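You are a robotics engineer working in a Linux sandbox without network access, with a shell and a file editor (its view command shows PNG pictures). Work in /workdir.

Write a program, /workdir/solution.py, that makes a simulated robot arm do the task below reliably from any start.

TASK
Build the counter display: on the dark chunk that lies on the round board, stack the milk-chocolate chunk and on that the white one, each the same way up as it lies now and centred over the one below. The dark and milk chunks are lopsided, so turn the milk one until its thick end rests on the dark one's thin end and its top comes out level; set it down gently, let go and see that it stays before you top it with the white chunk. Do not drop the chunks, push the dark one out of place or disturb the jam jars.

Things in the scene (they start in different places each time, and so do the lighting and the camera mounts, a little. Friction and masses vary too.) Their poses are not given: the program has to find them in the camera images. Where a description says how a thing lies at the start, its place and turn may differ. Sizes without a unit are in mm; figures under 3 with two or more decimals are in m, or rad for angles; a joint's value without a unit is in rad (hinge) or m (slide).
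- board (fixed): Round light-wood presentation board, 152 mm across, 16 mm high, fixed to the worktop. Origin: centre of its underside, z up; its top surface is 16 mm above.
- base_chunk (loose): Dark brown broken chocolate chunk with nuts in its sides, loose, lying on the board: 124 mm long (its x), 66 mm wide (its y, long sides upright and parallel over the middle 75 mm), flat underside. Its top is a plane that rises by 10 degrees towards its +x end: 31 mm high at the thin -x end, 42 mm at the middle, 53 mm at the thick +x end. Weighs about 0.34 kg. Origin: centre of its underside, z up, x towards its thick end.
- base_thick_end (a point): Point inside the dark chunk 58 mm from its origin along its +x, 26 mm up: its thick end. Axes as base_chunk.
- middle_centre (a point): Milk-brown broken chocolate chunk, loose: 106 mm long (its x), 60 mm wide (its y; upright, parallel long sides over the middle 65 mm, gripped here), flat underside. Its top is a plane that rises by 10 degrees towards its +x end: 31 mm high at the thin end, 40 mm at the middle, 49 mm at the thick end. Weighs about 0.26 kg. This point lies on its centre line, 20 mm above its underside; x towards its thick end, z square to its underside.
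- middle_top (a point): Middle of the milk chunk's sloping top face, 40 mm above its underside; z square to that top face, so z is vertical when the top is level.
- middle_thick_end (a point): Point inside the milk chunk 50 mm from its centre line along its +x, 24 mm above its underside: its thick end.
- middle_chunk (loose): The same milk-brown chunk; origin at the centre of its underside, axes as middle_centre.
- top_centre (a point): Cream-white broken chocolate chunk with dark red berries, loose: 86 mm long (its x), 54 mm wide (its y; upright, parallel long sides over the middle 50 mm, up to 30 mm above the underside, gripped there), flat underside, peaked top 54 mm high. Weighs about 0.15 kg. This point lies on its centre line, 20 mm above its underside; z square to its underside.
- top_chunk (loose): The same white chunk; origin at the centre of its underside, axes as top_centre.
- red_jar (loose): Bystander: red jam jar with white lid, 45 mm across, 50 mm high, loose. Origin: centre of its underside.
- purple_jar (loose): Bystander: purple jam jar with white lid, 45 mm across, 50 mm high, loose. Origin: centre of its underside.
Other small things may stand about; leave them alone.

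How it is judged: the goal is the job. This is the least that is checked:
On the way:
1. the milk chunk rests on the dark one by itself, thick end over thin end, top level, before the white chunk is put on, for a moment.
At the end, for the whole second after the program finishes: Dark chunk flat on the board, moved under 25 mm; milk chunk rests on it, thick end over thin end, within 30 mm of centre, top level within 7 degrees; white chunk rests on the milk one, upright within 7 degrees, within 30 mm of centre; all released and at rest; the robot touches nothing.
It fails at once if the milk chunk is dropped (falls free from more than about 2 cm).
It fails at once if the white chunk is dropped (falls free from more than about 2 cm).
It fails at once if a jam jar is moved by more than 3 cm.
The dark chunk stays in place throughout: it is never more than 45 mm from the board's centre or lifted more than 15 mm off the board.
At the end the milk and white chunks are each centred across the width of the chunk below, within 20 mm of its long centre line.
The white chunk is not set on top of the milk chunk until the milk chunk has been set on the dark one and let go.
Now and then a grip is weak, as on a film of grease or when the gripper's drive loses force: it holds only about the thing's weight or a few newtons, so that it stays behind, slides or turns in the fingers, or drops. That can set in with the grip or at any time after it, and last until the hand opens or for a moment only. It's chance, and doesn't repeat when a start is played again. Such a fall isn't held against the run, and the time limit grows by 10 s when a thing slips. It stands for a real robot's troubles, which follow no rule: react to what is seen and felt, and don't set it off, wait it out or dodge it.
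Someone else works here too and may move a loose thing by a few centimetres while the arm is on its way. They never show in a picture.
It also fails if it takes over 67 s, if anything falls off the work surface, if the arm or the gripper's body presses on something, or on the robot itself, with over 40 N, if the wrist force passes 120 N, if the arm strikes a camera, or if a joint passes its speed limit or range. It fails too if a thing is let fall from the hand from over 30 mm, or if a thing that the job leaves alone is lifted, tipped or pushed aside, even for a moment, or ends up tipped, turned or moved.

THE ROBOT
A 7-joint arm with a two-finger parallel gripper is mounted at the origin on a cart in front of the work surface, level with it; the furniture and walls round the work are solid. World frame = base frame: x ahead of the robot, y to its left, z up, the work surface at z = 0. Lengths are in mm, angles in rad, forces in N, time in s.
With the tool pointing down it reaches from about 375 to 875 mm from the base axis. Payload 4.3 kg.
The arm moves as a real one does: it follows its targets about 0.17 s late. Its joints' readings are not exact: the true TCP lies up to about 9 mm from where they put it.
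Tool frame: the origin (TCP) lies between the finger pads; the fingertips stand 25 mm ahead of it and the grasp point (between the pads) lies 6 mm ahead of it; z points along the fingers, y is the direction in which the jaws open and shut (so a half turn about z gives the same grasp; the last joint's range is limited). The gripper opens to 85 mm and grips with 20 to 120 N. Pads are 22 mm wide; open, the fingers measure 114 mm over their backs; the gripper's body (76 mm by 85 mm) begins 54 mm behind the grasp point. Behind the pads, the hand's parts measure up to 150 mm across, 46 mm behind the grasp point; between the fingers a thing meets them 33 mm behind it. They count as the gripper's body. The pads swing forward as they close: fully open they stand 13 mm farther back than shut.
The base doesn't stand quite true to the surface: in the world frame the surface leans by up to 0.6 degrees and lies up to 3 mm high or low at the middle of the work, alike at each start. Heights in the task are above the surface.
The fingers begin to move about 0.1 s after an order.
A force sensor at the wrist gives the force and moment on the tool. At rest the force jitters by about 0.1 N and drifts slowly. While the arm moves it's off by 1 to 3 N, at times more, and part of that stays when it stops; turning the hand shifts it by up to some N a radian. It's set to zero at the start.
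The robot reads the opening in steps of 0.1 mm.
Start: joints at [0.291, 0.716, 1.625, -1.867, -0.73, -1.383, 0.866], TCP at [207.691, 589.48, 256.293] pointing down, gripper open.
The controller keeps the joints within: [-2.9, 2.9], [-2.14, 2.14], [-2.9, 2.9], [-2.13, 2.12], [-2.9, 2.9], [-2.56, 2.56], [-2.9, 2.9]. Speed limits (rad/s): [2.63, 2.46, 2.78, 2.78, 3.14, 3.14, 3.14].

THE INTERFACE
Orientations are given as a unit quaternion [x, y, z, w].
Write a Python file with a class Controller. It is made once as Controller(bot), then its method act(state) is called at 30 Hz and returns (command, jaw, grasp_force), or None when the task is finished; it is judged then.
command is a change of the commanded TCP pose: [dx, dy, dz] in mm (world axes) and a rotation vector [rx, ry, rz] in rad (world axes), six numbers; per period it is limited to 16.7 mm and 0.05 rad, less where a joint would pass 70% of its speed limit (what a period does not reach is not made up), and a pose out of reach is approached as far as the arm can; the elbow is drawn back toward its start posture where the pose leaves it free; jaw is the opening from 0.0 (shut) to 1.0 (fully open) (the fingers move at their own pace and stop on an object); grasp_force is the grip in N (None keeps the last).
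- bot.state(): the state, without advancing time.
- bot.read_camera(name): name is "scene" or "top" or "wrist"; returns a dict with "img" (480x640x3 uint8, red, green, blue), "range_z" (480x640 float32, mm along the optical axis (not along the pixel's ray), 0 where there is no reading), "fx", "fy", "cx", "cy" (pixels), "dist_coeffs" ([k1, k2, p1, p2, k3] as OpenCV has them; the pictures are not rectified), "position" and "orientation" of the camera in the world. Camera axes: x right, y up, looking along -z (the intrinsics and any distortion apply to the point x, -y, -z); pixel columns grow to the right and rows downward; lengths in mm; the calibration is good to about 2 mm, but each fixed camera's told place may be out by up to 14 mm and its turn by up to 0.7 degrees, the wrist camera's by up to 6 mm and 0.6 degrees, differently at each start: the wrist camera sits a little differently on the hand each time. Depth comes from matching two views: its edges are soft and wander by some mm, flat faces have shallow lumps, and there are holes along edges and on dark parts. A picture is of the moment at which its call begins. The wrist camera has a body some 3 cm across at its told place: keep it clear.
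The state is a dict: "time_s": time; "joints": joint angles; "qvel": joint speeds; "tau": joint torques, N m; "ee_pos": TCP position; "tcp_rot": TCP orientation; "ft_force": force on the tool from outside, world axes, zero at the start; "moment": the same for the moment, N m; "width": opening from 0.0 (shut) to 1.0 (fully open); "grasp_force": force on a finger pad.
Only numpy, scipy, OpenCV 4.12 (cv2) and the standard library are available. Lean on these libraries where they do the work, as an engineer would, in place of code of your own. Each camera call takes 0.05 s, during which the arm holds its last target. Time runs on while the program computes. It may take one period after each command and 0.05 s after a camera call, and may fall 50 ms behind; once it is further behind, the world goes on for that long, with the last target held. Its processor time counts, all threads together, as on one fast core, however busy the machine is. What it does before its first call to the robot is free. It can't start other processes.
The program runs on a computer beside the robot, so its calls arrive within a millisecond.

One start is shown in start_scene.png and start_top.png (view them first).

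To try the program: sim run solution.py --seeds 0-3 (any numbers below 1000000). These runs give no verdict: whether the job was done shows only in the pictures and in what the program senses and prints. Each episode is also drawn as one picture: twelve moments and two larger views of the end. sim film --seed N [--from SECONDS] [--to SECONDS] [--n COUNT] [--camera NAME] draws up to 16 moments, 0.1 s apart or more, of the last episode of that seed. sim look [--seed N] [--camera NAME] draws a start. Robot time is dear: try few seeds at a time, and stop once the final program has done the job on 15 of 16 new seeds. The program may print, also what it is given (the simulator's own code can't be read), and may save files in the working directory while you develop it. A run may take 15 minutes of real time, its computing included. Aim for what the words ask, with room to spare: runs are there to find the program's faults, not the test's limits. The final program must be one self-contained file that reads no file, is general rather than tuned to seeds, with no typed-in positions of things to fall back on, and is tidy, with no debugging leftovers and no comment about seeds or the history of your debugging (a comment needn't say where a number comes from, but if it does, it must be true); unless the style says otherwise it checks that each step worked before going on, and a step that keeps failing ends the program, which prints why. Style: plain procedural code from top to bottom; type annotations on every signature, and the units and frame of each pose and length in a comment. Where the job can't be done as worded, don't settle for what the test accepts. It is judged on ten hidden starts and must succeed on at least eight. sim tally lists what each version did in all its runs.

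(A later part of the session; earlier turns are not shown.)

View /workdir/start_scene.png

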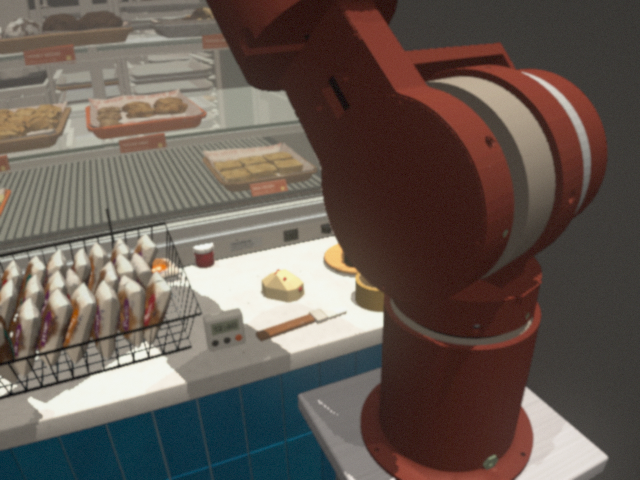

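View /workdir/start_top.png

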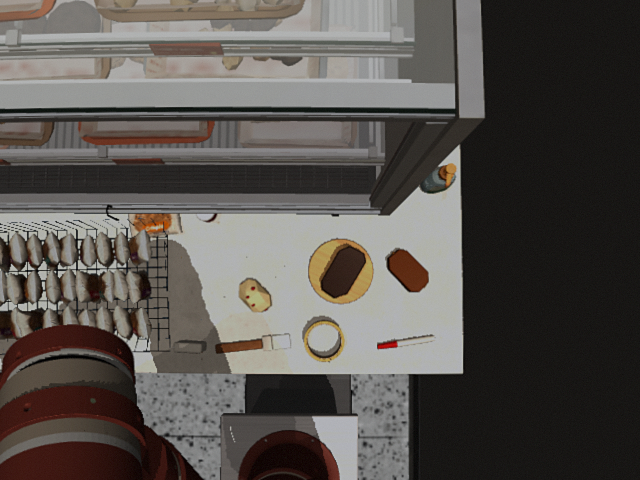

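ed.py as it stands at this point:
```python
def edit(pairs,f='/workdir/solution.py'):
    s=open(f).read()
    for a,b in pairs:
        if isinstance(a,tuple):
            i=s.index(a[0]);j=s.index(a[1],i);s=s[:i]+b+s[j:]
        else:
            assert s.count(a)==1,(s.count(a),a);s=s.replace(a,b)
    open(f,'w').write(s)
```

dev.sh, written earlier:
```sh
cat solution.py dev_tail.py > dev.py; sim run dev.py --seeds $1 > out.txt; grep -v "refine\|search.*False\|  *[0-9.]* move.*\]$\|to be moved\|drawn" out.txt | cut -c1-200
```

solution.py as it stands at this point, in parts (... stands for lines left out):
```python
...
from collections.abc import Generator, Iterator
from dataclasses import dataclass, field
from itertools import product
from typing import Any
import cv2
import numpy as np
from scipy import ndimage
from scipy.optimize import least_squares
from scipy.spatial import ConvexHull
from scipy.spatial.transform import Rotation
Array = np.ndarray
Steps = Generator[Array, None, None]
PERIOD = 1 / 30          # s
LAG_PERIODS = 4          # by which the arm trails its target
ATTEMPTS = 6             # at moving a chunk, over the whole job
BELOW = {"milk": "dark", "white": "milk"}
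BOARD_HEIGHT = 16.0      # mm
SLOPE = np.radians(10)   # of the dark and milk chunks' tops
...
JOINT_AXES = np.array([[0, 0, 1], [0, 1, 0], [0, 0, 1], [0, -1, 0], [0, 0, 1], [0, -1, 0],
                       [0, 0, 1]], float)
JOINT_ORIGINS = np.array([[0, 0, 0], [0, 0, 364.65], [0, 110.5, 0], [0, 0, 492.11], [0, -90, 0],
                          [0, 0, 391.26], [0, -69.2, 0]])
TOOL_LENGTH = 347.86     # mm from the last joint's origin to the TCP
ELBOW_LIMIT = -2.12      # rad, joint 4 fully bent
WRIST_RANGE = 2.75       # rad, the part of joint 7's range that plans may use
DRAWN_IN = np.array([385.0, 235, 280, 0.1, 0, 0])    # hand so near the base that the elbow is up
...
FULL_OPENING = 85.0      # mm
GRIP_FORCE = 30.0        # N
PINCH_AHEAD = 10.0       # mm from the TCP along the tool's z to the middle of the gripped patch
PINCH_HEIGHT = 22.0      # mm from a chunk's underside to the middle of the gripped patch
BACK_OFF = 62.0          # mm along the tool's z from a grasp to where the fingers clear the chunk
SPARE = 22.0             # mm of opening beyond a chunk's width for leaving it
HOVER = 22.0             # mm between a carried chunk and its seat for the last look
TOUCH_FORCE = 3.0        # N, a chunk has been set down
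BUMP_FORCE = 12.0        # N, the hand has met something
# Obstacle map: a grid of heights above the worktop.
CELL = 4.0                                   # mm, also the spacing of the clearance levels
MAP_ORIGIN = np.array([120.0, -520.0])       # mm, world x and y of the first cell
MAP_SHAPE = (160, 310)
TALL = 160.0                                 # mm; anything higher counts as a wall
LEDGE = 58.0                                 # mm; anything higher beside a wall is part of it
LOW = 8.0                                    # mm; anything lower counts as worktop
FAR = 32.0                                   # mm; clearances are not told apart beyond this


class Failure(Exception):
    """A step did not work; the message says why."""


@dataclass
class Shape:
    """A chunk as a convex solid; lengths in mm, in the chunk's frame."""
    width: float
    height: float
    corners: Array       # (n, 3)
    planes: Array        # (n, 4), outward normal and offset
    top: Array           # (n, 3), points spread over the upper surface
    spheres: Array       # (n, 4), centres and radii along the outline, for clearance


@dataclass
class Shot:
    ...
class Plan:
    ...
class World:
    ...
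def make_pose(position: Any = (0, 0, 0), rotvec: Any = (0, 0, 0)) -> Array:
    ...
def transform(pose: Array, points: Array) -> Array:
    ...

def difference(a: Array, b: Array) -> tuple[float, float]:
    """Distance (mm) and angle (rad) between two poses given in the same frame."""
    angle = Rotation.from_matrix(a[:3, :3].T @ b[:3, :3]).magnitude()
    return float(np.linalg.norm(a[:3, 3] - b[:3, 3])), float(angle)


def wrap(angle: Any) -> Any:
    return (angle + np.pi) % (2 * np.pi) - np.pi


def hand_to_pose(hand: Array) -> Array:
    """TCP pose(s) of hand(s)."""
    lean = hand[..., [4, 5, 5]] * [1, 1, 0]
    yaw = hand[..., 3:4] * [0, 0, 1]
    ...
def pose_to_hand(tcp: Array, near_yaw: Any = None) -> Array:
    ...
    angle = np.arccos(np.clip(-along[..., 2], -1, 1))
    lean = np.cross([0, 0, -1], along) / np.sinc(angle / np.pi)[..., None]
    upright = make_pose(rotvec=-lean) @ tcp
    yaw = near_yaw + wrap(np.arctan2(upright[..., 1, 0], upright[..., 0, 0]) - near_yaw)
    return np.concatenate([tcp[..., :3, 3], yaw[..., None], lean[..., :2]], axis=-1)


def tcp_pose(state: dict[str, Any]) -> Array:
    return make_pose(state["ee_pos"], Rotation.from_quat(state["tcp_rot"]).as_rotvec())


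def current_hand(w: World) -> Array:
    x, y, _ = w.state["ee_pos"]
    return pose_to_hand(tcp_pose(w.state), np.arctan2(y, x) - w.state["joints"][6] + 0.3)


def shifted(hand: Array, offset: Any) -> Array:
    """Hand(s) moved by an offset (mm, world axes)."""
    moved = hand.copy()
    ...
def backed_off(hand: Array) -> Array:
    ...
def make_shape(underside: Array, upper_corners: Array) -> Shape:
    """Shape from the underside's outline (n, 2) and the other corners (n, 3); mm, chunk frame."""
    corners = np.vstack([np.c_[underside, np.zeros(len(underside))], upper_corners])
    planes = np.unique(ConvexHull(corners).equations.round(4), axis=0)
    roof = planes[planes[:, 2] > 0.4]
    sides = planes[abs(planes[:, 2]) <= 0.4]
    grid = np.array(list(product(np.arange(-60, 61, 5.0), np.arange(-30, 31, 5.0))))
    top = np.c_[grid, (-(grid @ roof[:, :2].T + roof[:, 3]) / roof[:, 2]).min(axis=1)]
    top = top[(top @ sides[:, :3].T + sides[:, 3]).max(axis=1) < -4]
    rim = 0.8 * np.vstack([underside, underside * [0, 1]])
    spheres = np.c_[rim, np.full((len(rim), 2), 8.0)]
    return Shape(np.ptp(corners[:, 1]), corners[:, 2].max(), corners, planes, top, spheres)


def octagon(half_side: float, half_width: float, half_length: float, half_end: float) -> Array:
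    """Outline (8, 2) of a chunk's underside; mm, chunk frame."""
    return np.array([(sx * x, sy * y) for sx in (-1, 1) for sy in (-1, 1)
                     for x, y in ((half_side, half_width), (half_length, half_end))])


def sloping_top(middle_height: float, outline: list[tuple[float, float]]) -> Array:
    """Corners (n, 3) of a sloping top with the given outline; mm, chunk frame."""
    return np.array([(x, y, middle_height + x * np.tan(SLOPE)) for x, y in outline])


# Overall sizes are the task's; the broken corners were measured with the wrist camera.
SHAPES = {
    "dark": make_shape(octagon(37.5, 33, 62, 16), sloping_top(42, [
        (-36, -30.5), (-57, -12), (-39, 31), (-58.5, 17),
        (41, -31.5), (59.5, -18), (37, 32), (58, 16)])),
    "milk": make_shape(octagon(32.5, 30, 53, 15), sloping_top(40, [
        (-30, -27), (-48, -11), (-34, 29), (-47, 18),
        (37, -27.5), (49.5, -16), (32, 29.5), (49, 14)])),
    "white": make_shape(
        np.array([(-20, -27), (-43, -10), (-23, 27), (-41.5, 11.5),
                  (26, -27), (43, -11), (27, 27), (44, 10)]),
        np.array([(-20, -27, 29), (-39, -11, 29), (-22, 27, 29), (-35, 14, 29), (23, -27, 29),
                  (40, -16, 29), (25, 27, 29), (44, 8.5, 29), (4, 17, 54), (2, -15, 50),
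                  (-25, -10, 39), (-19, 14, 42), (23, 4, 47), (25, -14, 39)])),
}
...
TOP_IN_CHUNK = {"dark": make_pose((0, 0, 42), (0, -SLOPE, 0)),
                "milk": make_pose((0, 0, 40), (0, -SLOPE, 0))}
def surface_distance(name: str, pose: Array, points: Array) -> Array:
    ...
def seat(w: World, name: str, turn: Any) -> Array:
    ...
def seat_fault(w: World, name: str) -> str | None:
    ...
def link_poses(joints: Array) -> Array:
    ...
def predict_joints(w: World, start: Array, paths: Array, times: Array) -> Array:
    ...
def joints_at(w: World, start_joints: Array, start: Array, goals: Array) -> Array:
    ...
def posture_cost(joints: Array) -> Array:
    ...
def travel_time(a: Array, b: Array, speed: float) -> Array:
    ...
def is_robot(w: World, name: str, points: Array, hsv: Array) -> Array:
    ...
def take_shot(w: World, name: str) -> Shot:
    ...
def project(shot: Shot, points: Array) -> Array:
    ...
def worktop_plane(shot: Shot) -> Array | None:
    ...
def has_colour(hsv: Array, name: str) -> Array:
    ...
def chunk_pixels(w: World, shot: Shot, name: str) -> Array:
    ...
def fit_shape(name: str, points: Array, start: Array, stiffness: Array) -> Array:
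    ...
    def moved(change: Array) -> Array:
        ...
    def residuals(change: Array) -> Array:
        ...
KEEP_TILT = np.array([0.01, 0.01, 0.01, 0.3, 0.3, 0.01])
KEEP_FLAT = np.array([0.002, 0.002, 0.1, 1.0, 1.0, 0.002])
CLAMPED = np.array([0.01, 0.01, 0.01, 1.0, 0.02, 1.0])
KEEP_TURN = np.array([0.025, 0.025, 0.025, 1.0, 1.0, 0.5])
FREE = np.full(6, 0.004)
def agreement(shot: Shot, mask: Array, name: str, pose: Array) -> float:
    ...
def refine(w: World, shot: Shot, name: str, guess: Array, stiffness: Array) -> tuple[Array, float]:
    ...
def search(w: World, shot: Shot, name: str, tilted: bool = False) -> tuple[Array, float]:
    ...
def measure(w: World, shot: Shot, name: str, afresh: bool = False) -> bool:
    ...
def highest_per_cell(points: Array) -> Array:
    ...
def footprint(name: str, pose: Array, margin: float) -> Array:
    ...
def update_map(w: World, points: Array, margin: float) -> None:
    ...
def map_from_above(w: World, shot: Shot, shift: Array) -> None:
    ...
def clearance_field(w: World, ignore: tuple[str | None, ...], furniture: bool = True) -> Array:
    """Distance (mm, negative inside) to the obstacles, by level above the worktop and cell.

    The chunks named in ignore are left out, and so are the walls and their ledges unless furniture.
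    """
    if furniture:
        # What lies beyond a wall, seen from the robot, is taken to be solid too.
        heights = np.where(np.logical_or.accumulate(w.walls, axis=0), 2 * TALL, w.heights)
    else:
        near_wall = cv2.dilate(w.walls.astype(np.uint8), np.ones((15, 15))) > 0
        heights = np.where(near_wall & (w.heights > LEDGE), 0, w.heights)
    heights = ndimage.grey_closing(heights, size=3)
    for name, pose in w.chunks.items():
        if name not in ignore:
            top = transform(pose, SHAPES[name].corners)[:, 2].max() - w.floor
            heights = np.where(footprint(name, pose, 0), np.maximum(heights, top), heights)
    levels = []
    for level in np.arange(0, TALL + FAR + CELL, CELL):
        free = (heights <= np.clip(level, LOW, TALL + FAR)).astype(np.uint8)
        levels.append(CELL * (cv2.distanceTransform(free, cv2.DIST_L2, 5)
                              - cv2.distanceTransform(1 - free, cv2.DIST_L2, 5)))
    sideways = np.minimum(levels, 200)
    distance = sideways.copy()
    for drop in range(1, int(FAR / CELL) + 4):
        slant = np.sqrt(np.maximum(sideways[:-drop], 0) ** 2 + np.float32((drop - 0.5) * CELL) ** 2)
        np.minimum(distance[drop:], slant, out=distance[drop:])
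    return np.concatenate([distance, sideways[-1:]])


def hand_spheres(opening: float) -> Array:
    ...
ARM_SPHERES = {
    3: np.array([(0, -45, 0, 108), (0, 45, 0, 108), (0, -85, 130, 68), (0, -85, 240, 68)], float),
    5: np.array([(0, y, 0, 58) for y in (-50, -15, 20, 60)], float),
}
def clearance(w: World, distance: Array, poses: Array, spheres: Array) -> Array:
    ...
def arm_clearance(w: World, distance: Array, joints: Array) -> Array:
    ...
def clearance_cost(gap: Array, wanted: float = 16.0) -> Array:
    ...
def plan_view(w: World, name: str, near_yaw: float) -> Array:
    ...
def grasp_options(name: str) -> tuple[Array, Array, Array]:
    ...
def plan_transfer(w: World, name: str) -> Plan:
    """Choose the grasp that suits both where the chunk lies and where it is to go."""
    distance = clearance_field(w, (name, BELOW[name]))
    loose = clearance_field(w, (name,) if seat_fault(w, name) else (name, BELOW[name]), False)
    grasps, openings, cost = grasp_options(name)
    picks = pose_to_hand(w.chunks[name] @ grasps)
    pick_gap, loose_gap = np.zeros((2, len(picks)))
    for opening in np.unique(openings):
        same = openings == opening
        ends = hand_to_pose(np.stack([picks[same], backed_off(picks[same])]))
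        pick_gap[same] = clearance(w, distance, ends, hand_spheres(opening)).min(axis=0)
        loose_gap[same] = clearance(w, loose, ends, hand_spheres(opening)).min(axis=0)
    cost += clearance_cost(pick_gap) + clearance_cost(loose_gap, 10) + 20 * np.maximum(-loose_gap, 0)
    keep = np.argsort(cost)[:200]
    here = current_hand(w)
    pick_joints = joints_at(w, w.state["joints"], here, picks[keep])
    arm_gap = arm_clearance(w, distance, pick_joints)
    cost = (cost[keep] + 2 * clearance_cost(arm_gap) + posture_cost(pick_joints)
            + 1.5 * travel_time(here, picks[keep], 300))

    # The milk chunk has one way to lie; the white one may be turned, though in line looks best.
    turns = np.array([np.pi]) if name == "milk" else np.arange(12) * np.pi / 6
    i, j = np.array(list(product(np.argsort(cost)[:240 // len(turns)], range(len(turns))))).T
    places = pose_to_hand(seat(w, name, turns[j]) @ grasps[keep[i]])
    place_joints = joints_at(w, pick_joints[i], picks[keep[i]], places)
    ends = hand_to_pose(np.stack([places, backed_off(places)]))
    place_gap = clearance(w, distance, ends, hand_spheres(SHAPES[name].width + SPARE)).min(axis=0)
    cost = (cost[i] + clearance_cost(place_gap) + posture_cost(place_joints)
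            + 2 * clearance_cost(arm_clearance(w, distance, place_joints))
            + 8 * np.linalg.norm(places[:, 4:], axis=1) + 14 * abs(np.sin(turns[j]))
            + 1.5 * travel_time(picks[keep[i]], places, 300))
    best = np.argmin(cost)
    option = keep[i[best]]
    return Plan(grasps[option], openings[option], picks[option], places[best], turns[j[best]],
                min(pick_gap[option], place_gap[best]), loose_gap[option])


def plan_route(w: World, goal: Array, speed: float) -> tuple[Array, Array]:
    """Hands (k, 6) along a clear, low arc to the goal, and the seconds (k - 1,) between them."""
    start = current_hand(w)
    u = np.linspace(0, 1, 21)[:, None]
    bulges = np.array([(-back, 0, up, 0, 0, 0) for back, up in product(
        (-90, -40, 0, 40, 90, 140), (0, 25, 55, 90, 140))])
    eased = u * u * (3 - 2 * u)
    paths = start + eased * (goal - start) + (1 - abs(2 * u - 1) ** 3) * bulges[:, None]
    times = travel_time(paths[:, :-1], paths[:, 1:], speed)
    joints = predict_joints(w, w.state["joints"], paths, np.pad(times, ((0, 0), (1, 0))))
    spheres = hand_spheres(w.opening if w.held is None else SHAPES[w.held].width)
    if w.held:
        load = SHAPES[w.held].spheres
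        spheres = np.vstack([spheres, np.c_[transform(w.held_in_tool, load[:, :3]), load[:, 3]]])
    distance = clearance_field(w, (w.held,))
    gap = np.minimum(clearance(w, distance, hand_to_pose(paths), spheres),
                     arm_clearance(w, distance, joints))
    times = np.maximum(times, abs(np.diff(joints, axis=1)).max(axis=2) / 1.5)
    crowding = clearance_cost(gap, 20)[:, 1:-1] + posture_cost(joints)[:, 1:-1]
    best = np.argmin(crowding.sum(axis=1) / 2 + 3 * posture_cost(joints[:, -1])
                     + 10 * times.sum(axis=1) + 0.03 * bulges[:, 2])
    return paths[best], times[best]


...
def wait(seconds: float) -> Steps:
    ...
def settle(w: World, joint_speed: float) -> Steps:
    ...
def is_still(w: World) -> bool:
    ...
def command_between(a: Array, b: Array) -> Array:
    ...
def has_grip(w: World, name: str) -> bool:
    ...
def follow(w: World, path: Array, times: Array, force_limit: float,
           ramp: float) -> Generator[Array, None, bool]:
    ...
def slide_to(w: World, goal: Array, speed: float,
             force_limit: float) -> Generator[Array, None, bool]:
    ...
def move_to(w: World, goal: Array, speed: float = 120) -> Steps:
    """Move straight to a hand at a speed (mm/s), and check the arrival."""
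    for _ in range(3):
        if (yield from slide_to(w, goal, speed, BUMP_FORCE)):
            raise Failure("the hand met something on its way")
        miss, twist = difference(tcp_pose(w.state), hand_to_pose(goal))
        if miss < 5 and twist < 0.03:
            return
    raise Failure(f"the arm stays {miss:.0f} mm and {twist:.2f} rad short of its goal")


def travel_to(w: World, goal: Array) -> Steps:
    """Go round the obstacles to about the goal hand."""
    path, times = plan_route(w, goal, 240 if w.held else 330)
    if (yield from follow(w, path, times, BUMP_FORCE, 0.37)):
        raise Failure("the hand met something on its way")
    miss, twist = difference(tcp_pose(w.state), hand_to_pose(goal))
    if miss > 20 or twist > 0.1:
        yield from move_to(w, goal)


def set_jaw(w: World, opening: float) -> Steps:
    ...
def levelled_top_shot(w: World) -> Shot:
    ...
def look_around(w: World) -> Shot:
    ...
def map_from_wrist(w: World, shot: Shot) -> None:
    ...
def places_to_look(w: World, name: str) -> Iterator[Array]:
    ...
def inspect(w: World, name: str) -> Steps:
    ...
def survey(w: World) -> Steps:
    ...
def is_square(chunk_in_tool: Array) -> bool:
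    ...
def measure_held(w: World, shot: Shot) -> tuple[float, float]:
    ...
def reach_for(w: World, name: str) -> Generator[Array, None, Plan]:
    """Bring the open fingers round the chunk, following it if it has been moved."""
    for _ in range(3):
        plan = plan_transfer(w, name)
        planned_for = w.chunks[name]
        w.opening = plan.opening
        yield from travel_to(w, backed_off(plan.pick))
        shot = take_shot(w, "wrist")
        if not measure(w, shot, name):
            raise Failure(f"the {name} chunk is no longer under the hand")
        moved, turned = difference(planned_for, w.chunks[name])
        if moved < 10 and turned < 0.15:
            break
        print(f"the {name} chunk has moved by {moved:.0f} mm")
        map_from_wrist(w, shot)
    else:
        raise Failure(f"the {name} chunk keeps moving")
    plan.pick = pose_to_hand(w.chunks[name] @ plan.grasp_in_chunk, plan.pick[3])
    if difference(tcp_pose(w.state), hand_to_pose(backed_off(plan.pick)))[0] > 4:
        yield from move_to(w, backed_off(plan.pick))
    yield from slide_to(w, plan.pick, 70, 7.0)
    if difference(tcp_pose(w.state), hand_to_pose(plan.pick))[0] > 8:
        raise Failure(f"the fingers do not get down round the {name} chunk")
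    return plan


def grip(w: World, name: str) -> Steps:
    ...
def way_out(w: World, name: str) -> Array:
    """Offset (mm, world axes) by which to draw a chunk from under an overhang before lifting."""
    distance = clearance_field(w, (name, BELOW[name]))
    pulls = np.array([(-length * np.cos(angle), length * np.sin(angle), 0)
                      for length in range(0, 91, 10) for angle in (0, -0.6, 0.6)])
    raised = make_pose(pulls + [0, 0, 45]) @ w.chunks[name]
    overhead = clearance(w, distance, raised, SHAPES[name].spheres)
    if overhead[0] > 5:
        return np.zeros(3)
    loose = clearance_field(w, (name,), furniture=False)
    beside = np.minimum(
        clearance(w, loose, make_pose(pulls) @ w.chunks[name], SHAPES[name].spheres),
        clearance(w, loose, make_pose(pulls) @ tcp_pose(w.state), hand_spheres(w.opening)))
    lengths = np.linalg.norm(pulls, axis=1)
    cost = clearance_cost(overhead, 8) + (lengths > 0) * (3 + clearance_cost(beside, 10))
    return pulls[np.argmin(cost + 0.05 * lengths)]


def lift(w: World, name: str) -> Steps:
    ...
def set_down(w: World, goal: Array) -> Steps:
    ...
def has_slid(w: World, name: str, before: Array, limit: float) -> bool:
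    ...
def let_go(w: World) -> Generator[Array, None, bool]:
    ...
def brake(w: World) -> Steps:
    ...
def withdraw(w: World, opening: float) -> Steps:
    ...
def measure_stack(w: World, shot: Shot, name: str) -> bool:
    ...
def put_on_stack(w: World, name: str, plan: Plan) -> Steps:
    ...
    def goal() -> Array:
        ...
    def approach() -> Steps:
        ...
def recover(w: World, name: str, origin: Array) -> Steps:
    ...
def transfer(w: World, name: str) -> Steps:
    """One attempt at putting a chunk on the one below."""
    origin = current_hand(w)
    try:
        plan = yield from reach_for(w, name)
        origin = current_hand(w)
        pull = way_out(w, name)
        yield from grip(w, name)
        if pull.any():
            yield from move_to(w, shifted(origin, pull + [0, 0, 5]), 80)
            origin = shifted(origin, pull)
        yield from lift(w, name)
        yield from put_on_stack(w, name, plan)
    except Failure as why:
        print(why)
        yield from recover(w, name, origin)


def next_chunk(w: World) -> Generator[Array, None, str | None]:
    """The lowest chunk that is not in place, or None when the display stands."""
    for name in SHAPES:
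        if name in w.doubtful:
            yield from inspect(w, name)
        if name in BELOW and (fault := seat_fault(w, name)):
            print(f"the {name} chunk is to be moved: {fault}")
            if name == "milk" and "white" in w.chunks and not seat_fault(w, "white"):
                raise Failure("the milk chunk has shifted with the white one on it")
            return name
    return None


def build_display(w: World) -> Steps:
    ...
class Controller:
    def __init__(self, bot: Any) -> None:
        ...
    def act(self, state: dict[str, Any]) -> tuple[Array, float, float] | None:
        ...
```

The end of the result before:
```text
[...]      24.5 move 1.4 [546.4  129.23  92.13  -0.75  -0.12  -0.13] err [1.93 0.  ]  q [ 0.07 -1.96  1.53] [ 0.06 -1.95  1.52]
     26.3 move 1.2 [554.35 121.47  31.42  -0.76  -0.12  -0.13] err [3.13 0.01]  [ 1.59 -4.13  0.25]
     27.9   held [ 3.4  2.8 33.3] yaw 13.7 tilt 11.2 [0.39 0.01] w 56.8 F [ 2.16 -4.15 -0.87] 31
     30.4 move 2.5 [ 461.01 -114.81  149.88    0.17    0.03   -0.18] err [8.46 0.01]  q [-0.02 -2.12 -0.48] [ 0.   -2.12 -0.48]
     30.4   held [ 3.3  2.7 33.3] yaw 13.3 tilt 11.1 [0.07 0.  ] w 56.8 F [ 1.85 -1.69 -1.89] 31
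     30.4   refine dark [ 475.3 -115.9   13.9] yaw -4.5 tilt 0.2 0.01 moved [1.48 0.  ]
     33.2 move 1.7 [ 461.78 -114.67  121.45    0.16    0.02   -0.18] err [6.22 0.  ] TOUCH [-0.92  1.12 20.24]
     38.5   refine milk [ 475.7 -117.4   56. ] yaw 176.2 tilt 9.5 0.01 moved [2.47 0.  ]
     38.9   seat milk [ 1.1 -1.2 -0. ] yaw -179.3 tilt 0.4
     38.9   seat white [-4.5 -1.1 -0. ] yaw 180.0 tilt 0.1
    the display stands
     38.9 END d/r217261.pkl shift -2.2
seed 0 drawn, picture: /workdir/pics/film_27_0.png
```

```bash
cd /workdir && sed -n 200,214p out.txt | cut -c1-220; sim tally --help 2>&1 | head; sim run --help | head -30
```

View /workdir/pics/film_27_21.png

```text
    the arm stays 7 mm and 0.01 rad short of its goal
     57.2 move 2.1 [594.11 112.26  52.87   0.3    0.15  -0.47] err [2.29 0.01]  q [ 0.16 -1.99 -1.39] [ 0.26 -2.02 -1.44]
     58.5 move 0.9 [594.11 112.26  35.87   0.3    0.15  -0.47] err [2.74 0.  ]  [ 0.47 -0.64 -1.29]
     59.5 move 0.8 [594.11 112.26  28.87   0.3    0.15  -0.47] err [2.53 0.  ] TOUCH [-1.72  1.45 20.72]
     61.0   refine white [622.4 121.4   1.6] yaw 31.8 tilt 0.1 0.3 moved [2.9  0.01]
     61.0   seat milk [-0.1  2.1 -0.6] yaw 179.9 tilt 0.9
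     61.0 PLAN white [596.36 109.49  32.1    3.44   0.1   -0.33] [499.36   6.55 127.99  -1.08   0.31   0.18] open 85 gap 5.5 10.9 g [-27.3   0.8  31.4] yaw 165.7 tilt 20.1 turn 0.0
     63.2 move 2.1 [510.16  77.94 220.71   1.     0.     0.  ] err [5.85 0.02]  q [ 0.06 -1.82 -0.72] [ 0.09 -1.83 -0.69]
     63.2   refine white [624.  124.6   1.4] yaw 32.8 tilt 0.2 0.29 moved [4.26 0.03]
     63.2   search white False [626.  130.6   1.1] yaw -135.0 tilt 0.0 0.32
    the white chunk is to be moved: it is off its seat by (-23, -177, -94) mm
     63.2 PLAN white [604.43 112.32  31.84   0.29   0.14  -0.48] [498.89   4.91 127.38   1.82   0.48   0.13] open 85 gap -23.2 30.1 g [28.2 -2.3 30.8] yaw 151.4 tilt 28.6 turn 3.14
     65.1 move 1.9 [575.92 103.94  86.25   0.29   0.14  -0.48] err [4.89 0.01]  q [ 0.11 -2.1  -0.74] [ 0.14 -2.09 -0.81]
     65.1   refine white [623.2 127.4   0.8] yaw -130.7 tilt 0.2 0.31 moved [4.29 0.07]
     65.8 move 0.6 [575.55  97.14  86.21   0.36   0.18  -0.46] err [3.62 0.01]  [ 0.32 -0.28  0.5 ]
usage: sim tally [-h] [program]

positional arguments:
  program

options:
  -h, --help  show this help message and exit
usage: sim run [-h] [--seeds SEEDS] [--film] program

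positional arguments:
  program

options:
  -h, --help     show this help message and exit
  --seeds SEEDS
  --film
```

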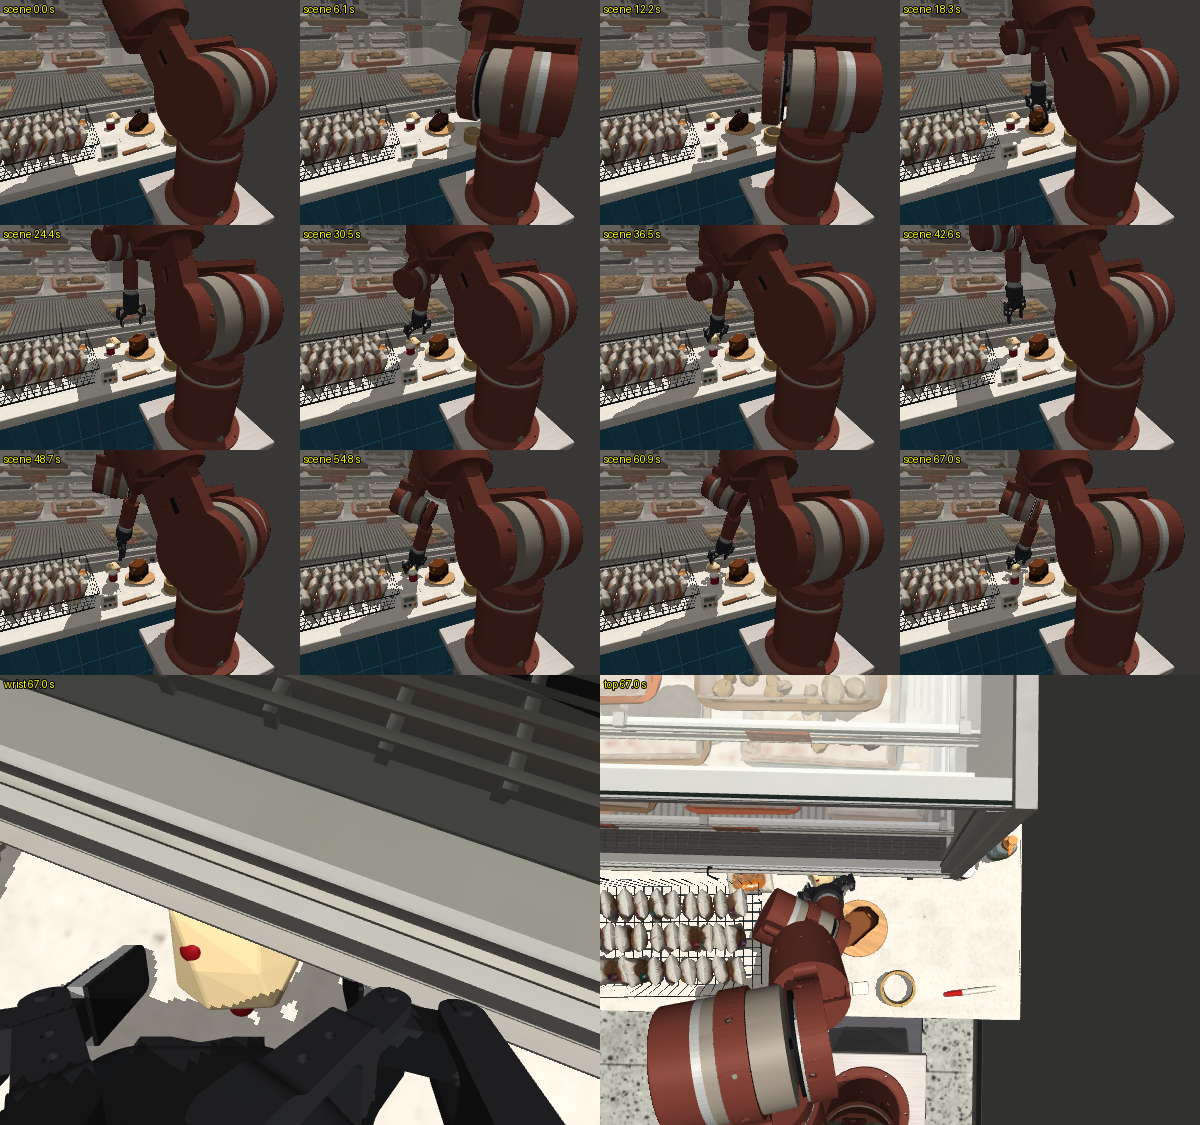

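```bash
cd /workdir && for s in 21 32 46 9 14 0; do sim film --seed $s --n 2 --camera top; done; ls -t pics | head -8
```

```text
picture: /workdir/pics/part_3_21.png
picture: /workdir/pics/part_4_32.png
picture: /workdir/pics/part_5_46.png
picture: /workdir/pics/part_6_9.png
picture: /workdir/pics/part_7_14.png
picture: /workdir/pics/part_8_0.png
part_8_0.png
part_7_14.png
part_6_9.png
part_5_46.png
part_4_32.png
part_3_21.png
film_27_46.png
film_27_32.png
```

```bash
cd /workdir && python3 -c "
import cv2,numpy as np
ims=[cv2.imread('pics/'+f) for f in ['part_3_21.png','part_4_32.png','part_5_46.png','part_6_9.png','part_7_14.png','part_8_0.png']]
print([i.shape for i in ims])
h=ims[0].shape[0]
ims=[i[int(h*.35):int(h*.85)] for i in ims]
cv2.imwrite('m.png',np.vstack(ims))"
```

View /workdir/m.png

```text
[(450, 1200, 3), (450, 1200, 3), (450, 1200, 3), (450, 1200, 3), (450, 1200, 3), (450, 1200, 3)]
```

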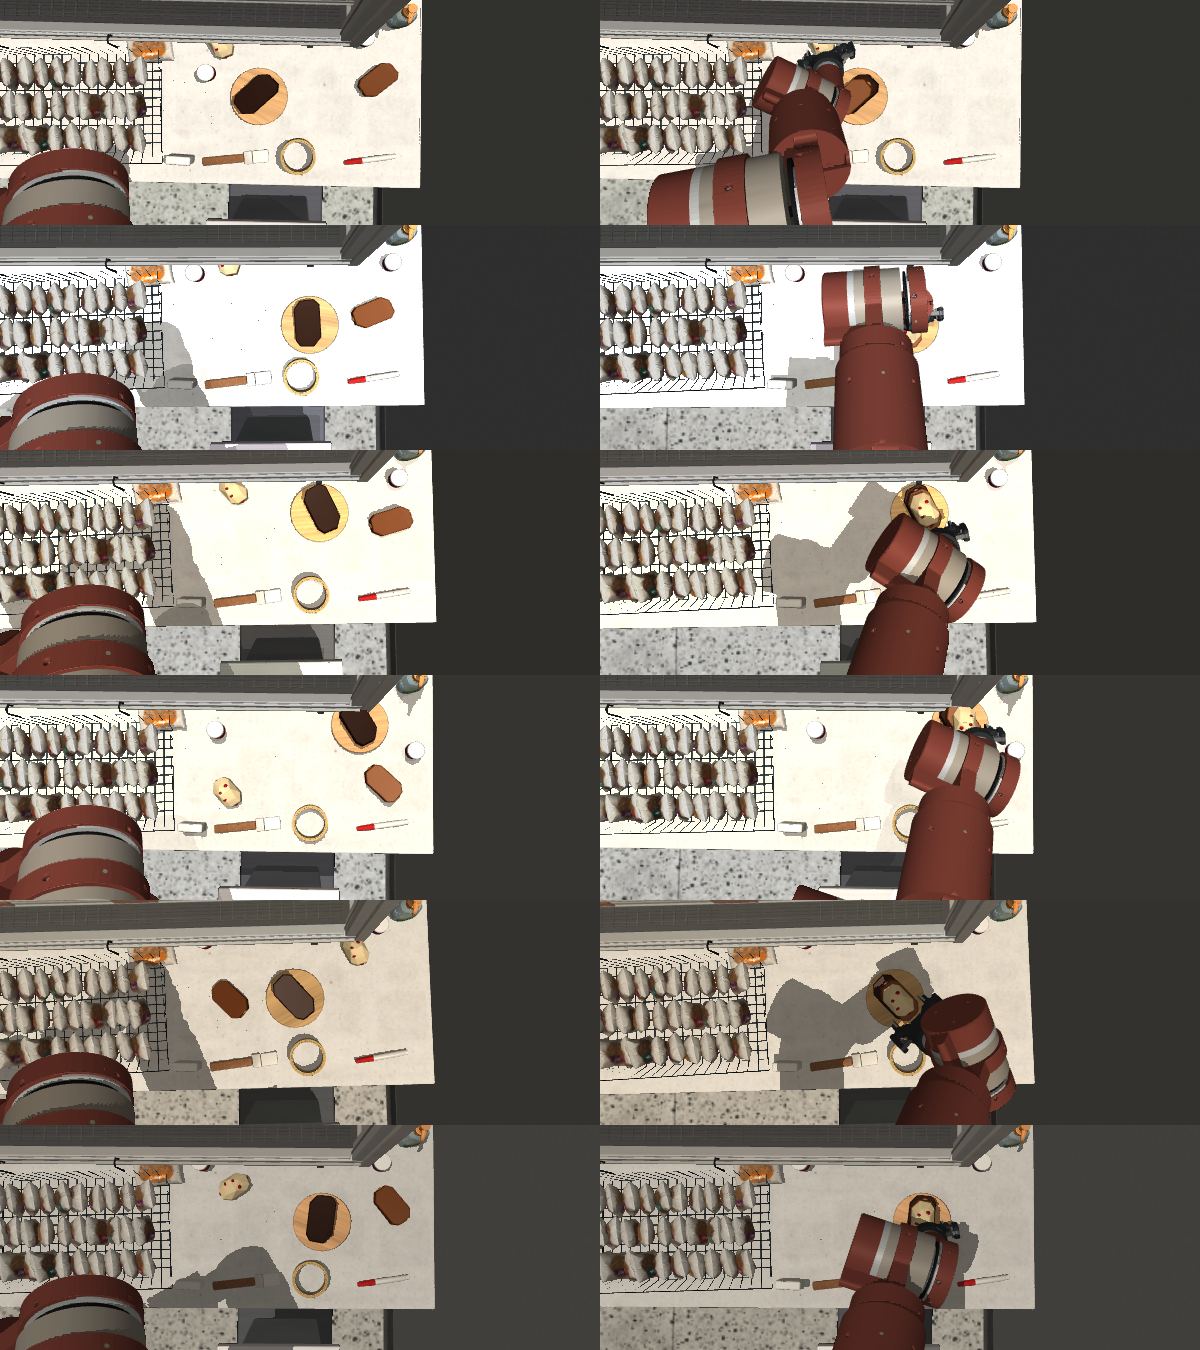

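```bash
cd /workdir && sim film --seed 21 --from 28 --to 58 --n 16 --camera wrist;  sim film --seed 21 --from 22 --to 63 --n 4 --camera top
```

```text
picture: /workdir/pics/part_9_21.png
picture: /workdir/pics/part_10_21.png
```

View /workdir/pics/part_9_21.png

View /workdir/pics/part_10_21.png

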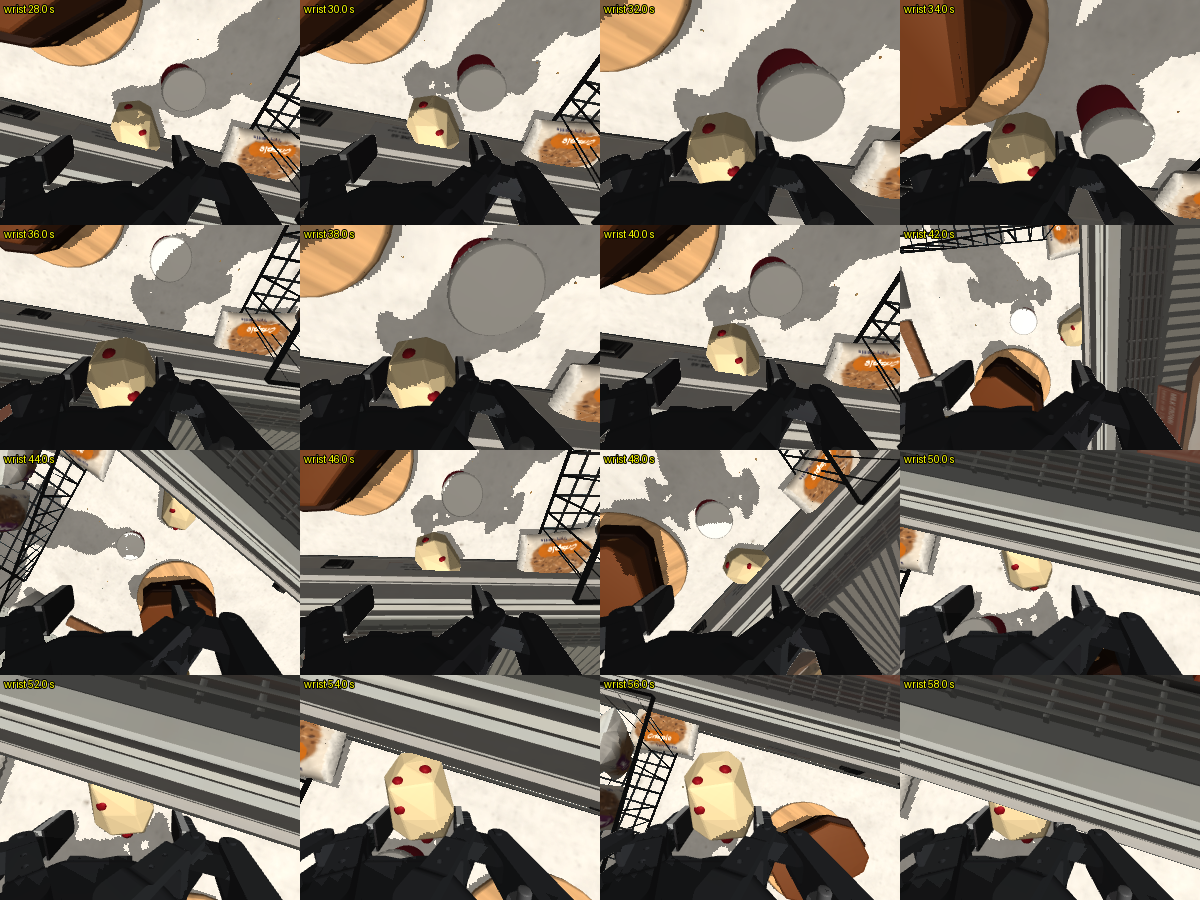

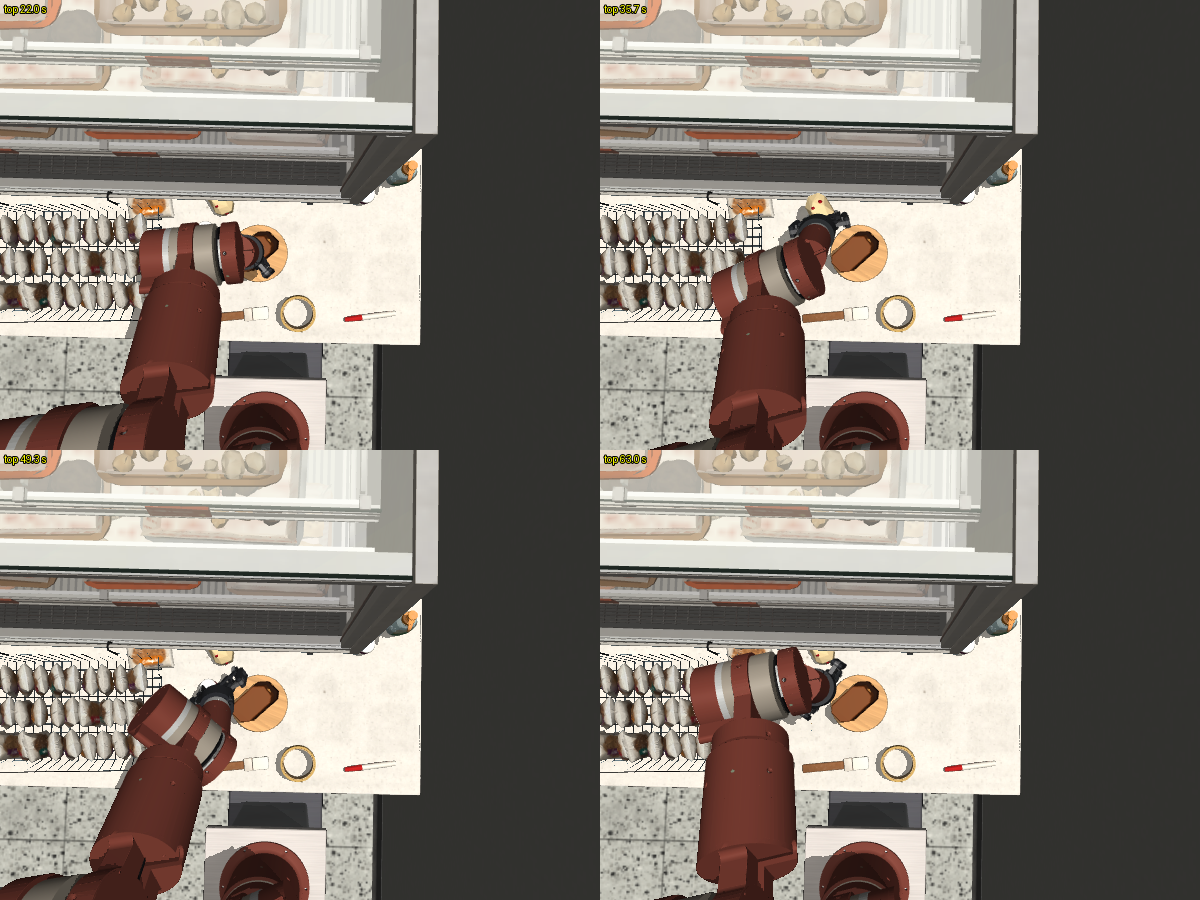

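```bash
cd /workdir && cat > e.py <<'EOF'
from ed import edit
edit([
('''    height: float
    corners''','''    corners'''),
("Shape(np.ptp(corners[:, 1]), corners[:, 2].max(), corners,","Shape(np.ptp(corners[:, 1]), corners,"),
('''def wrap(angle: Any) -> Any:
''','''def wrap(angle: Any) -> Any:
    """Angle(s), rad, brought within half a turn of zero."""
'''),
('''def tcp_pose(state: dict[str, Any]) -> Array:
''','''def tcp_pose(state: dict[str, Any]) -> Array:
    """The TCP's pose as the joints tell it."""
'''),
('''def current_hand(w: World) -> Array:
''','''def current_hand(w: World) -> Array:
    """The hand now, wound as the last joint is."""
'''),
('''        levels.append(CELL * (cv2.distanceTransform(free, cv2.DIST_L2, 5)
                              - cv2.distanceTransform(1 - free, cv2.DIST_L2, 5)))
    sideways = np.minimum(levels, 200)
''','''        levels.append(cv2.distanceTransform(free, cv2.DIST_L2, 5)
                      - cv2.distanceTransform(1 - free, cv2.DIST_L2, 5))
    sideways = CELL * np.clip(levels, -50, 50)
'''),
('''            + 1.5 * travel_time(here, picks[keep], 300))''','''            + 4 * travel_time(here, picks[keep], 300))'''),
(('''    distance = clearance_field(w, (w.held,))
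''','''    best = np.argmin(crowding'''),'''    distance = clearance_field(w, (w.held,))
    poses = hand_to_pose(paths)
    gap = np.minimum(clearance(w, distance, poses, spheres), arm_clearance(w, distance, joints))
    crowding = clearance_cost(gap, 20) + posture_cost(joints)
    if gap.min(axis=1).max() < 5:
        # Every route is tight. Loose things give way unfelt, so they get the room that there is.
        loose_gap = clearance(w, clearance_field(w, (w.held,), furniture=False), poses, spheres)
        crowding += 5 * clearance_cost(loose_gap, 5)
    times = np.maximum(times, abs(np.diff(joints, axis=1)).max(axis=2) / 1.5)
'''),
("np.argmin(crowding.sum(axis=1) / 2","np.argmin(crowding[:, 1:-1].sum(axis=1) / 2"),
(('''    for _ in range(3):
        if (yield from slide_to(w, goal, speed, BUMP''','''def travel_to'''),'''    for tolerance in (5, 12):    # mm
        if (yield from slide_to(w, goal, speed, BUMP_FORCE)):
            raise Failure("the hand met something on its way")
        miss, twist = difference(tcp_pose(w.state), hand_to_pose(goal))
        if miss < tolerance and twist < tolerance / 160:
            return
    raise Failure(f"the arm stays {miss:.0f} mm and {twist:.2f} rad short of its goal")


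'''),
('''        planned_for = w.chunks[name]
''','''        if plan.loose_gap < -LOOSE_SLACK or plan.gap < -FURNITURE_SLACK:
            raise Failure(f"there is no room for the hand at the {name} chunk or at its seat")
        planned_for = w.chunks[name]
'''),
('''        print(f"the {name} chunk has moved by {moved:.0f} mm")''','''        print(f"the {name} chunk lies {moved:.0f} mm from where it was seen")'''),
('''    yield from slide_to(w, plan.pick, 70, 7.0)
''','''    if plan.gap < 0:
        print(f"the map leaves the hand {-plan.gap:.0f} mm too little room; feeling the way")
    yield from slide_to(w, plan.pick, 70 if plan.gap > 0 else 35, 7.0)
'''),
('''FAR = 32.0  ''','''LOOSE_SLACK = 4.0                            # mm by which the map may overstate a loose thing
FURNITURE_SLACK = 25.0                       # mm, the same for furniture: it omits recesses
FAR = 32.0  '''),
(('''    distance = clearance_field(w, (name, BELOW[name]))
    pulls''','''def lift('''),'''    lengths = np.arange(0, 91, 10.0)
    angles = np.array([0, -0.45, 0.45, -0.9, 0.9])
    pulls = np.c_[-np.cos(angles), np.sin(angles), np.zeros(5)][:, None] * lengths[:, None]
    chunk, spheres = w.chunks[name], SHAPES[name].spheres
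    overhead = clearance(w, clearance_field(w, (name, BELOW[name])),
                         make_pose(pulls + [0, 0, 45]) @ chunk, spheres)
    if overhead[0, 0] > 5:
        return np.zeros(3)
    loose = clearance_field(w, (name,), furniture=False)
    beside = np.minimum(clearance(w, loose, make_pose(pulls) @ chunk, spheres),
                        clearance(w, loose, make_pose(pulls) @ tcp_pose(w.state),
                                  hand_spheres(SHAPES[name].width + 6)))
    closing_in = (np.diff(beside, prepend=beside[:, :1]) < -0.3) & (beside < 7)
    cost = clearance_cost(overhead, 8) + clearance_cost(beside, 10) + 0.1 * lengths
    cost[np.logical_or.accumulate(closing_in, axis=1)] = np.inf
    return pulls.reshape(-1, 3)[np.argmin(cost)]


'''),
('''            yield from move_to(w, shifted(origin, pull + [0, 0, 5]), 80)
            origin = shifted(origin, pull)
''','''            if (yield from slide_to(w, shifted(origin, pull + [0, 0, 5]), 80, BUMP_FORCE)):
                raise Failure(f"the {name} chunk catches on something as it is drawn out")
            origin = shifted(current_hand(w), (0, 0, -5))
'''),
('''            print(f"the {name} chunk is to be moved: {fault}")
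''','''            if w.chunks[name][2, 3] - w.floor > 2 * BOARD_HEIGHT:
                print(f"the {name} chunk has to be set again: {fault}")
'''),
])
EOF
python3 e.py && awk 'length>100{print FILENAME": "FNR": "length}' solution.py; ./dev.sh 21,100-103
```

```text
solution.py: 395: 101
solution.py: 663: 101
solution.py: 680: 108
solution.py: 702: 101
solution.py: 1027: 101
solution.py: 1188: 103
bash: ./dev.sh: Permission denied
```

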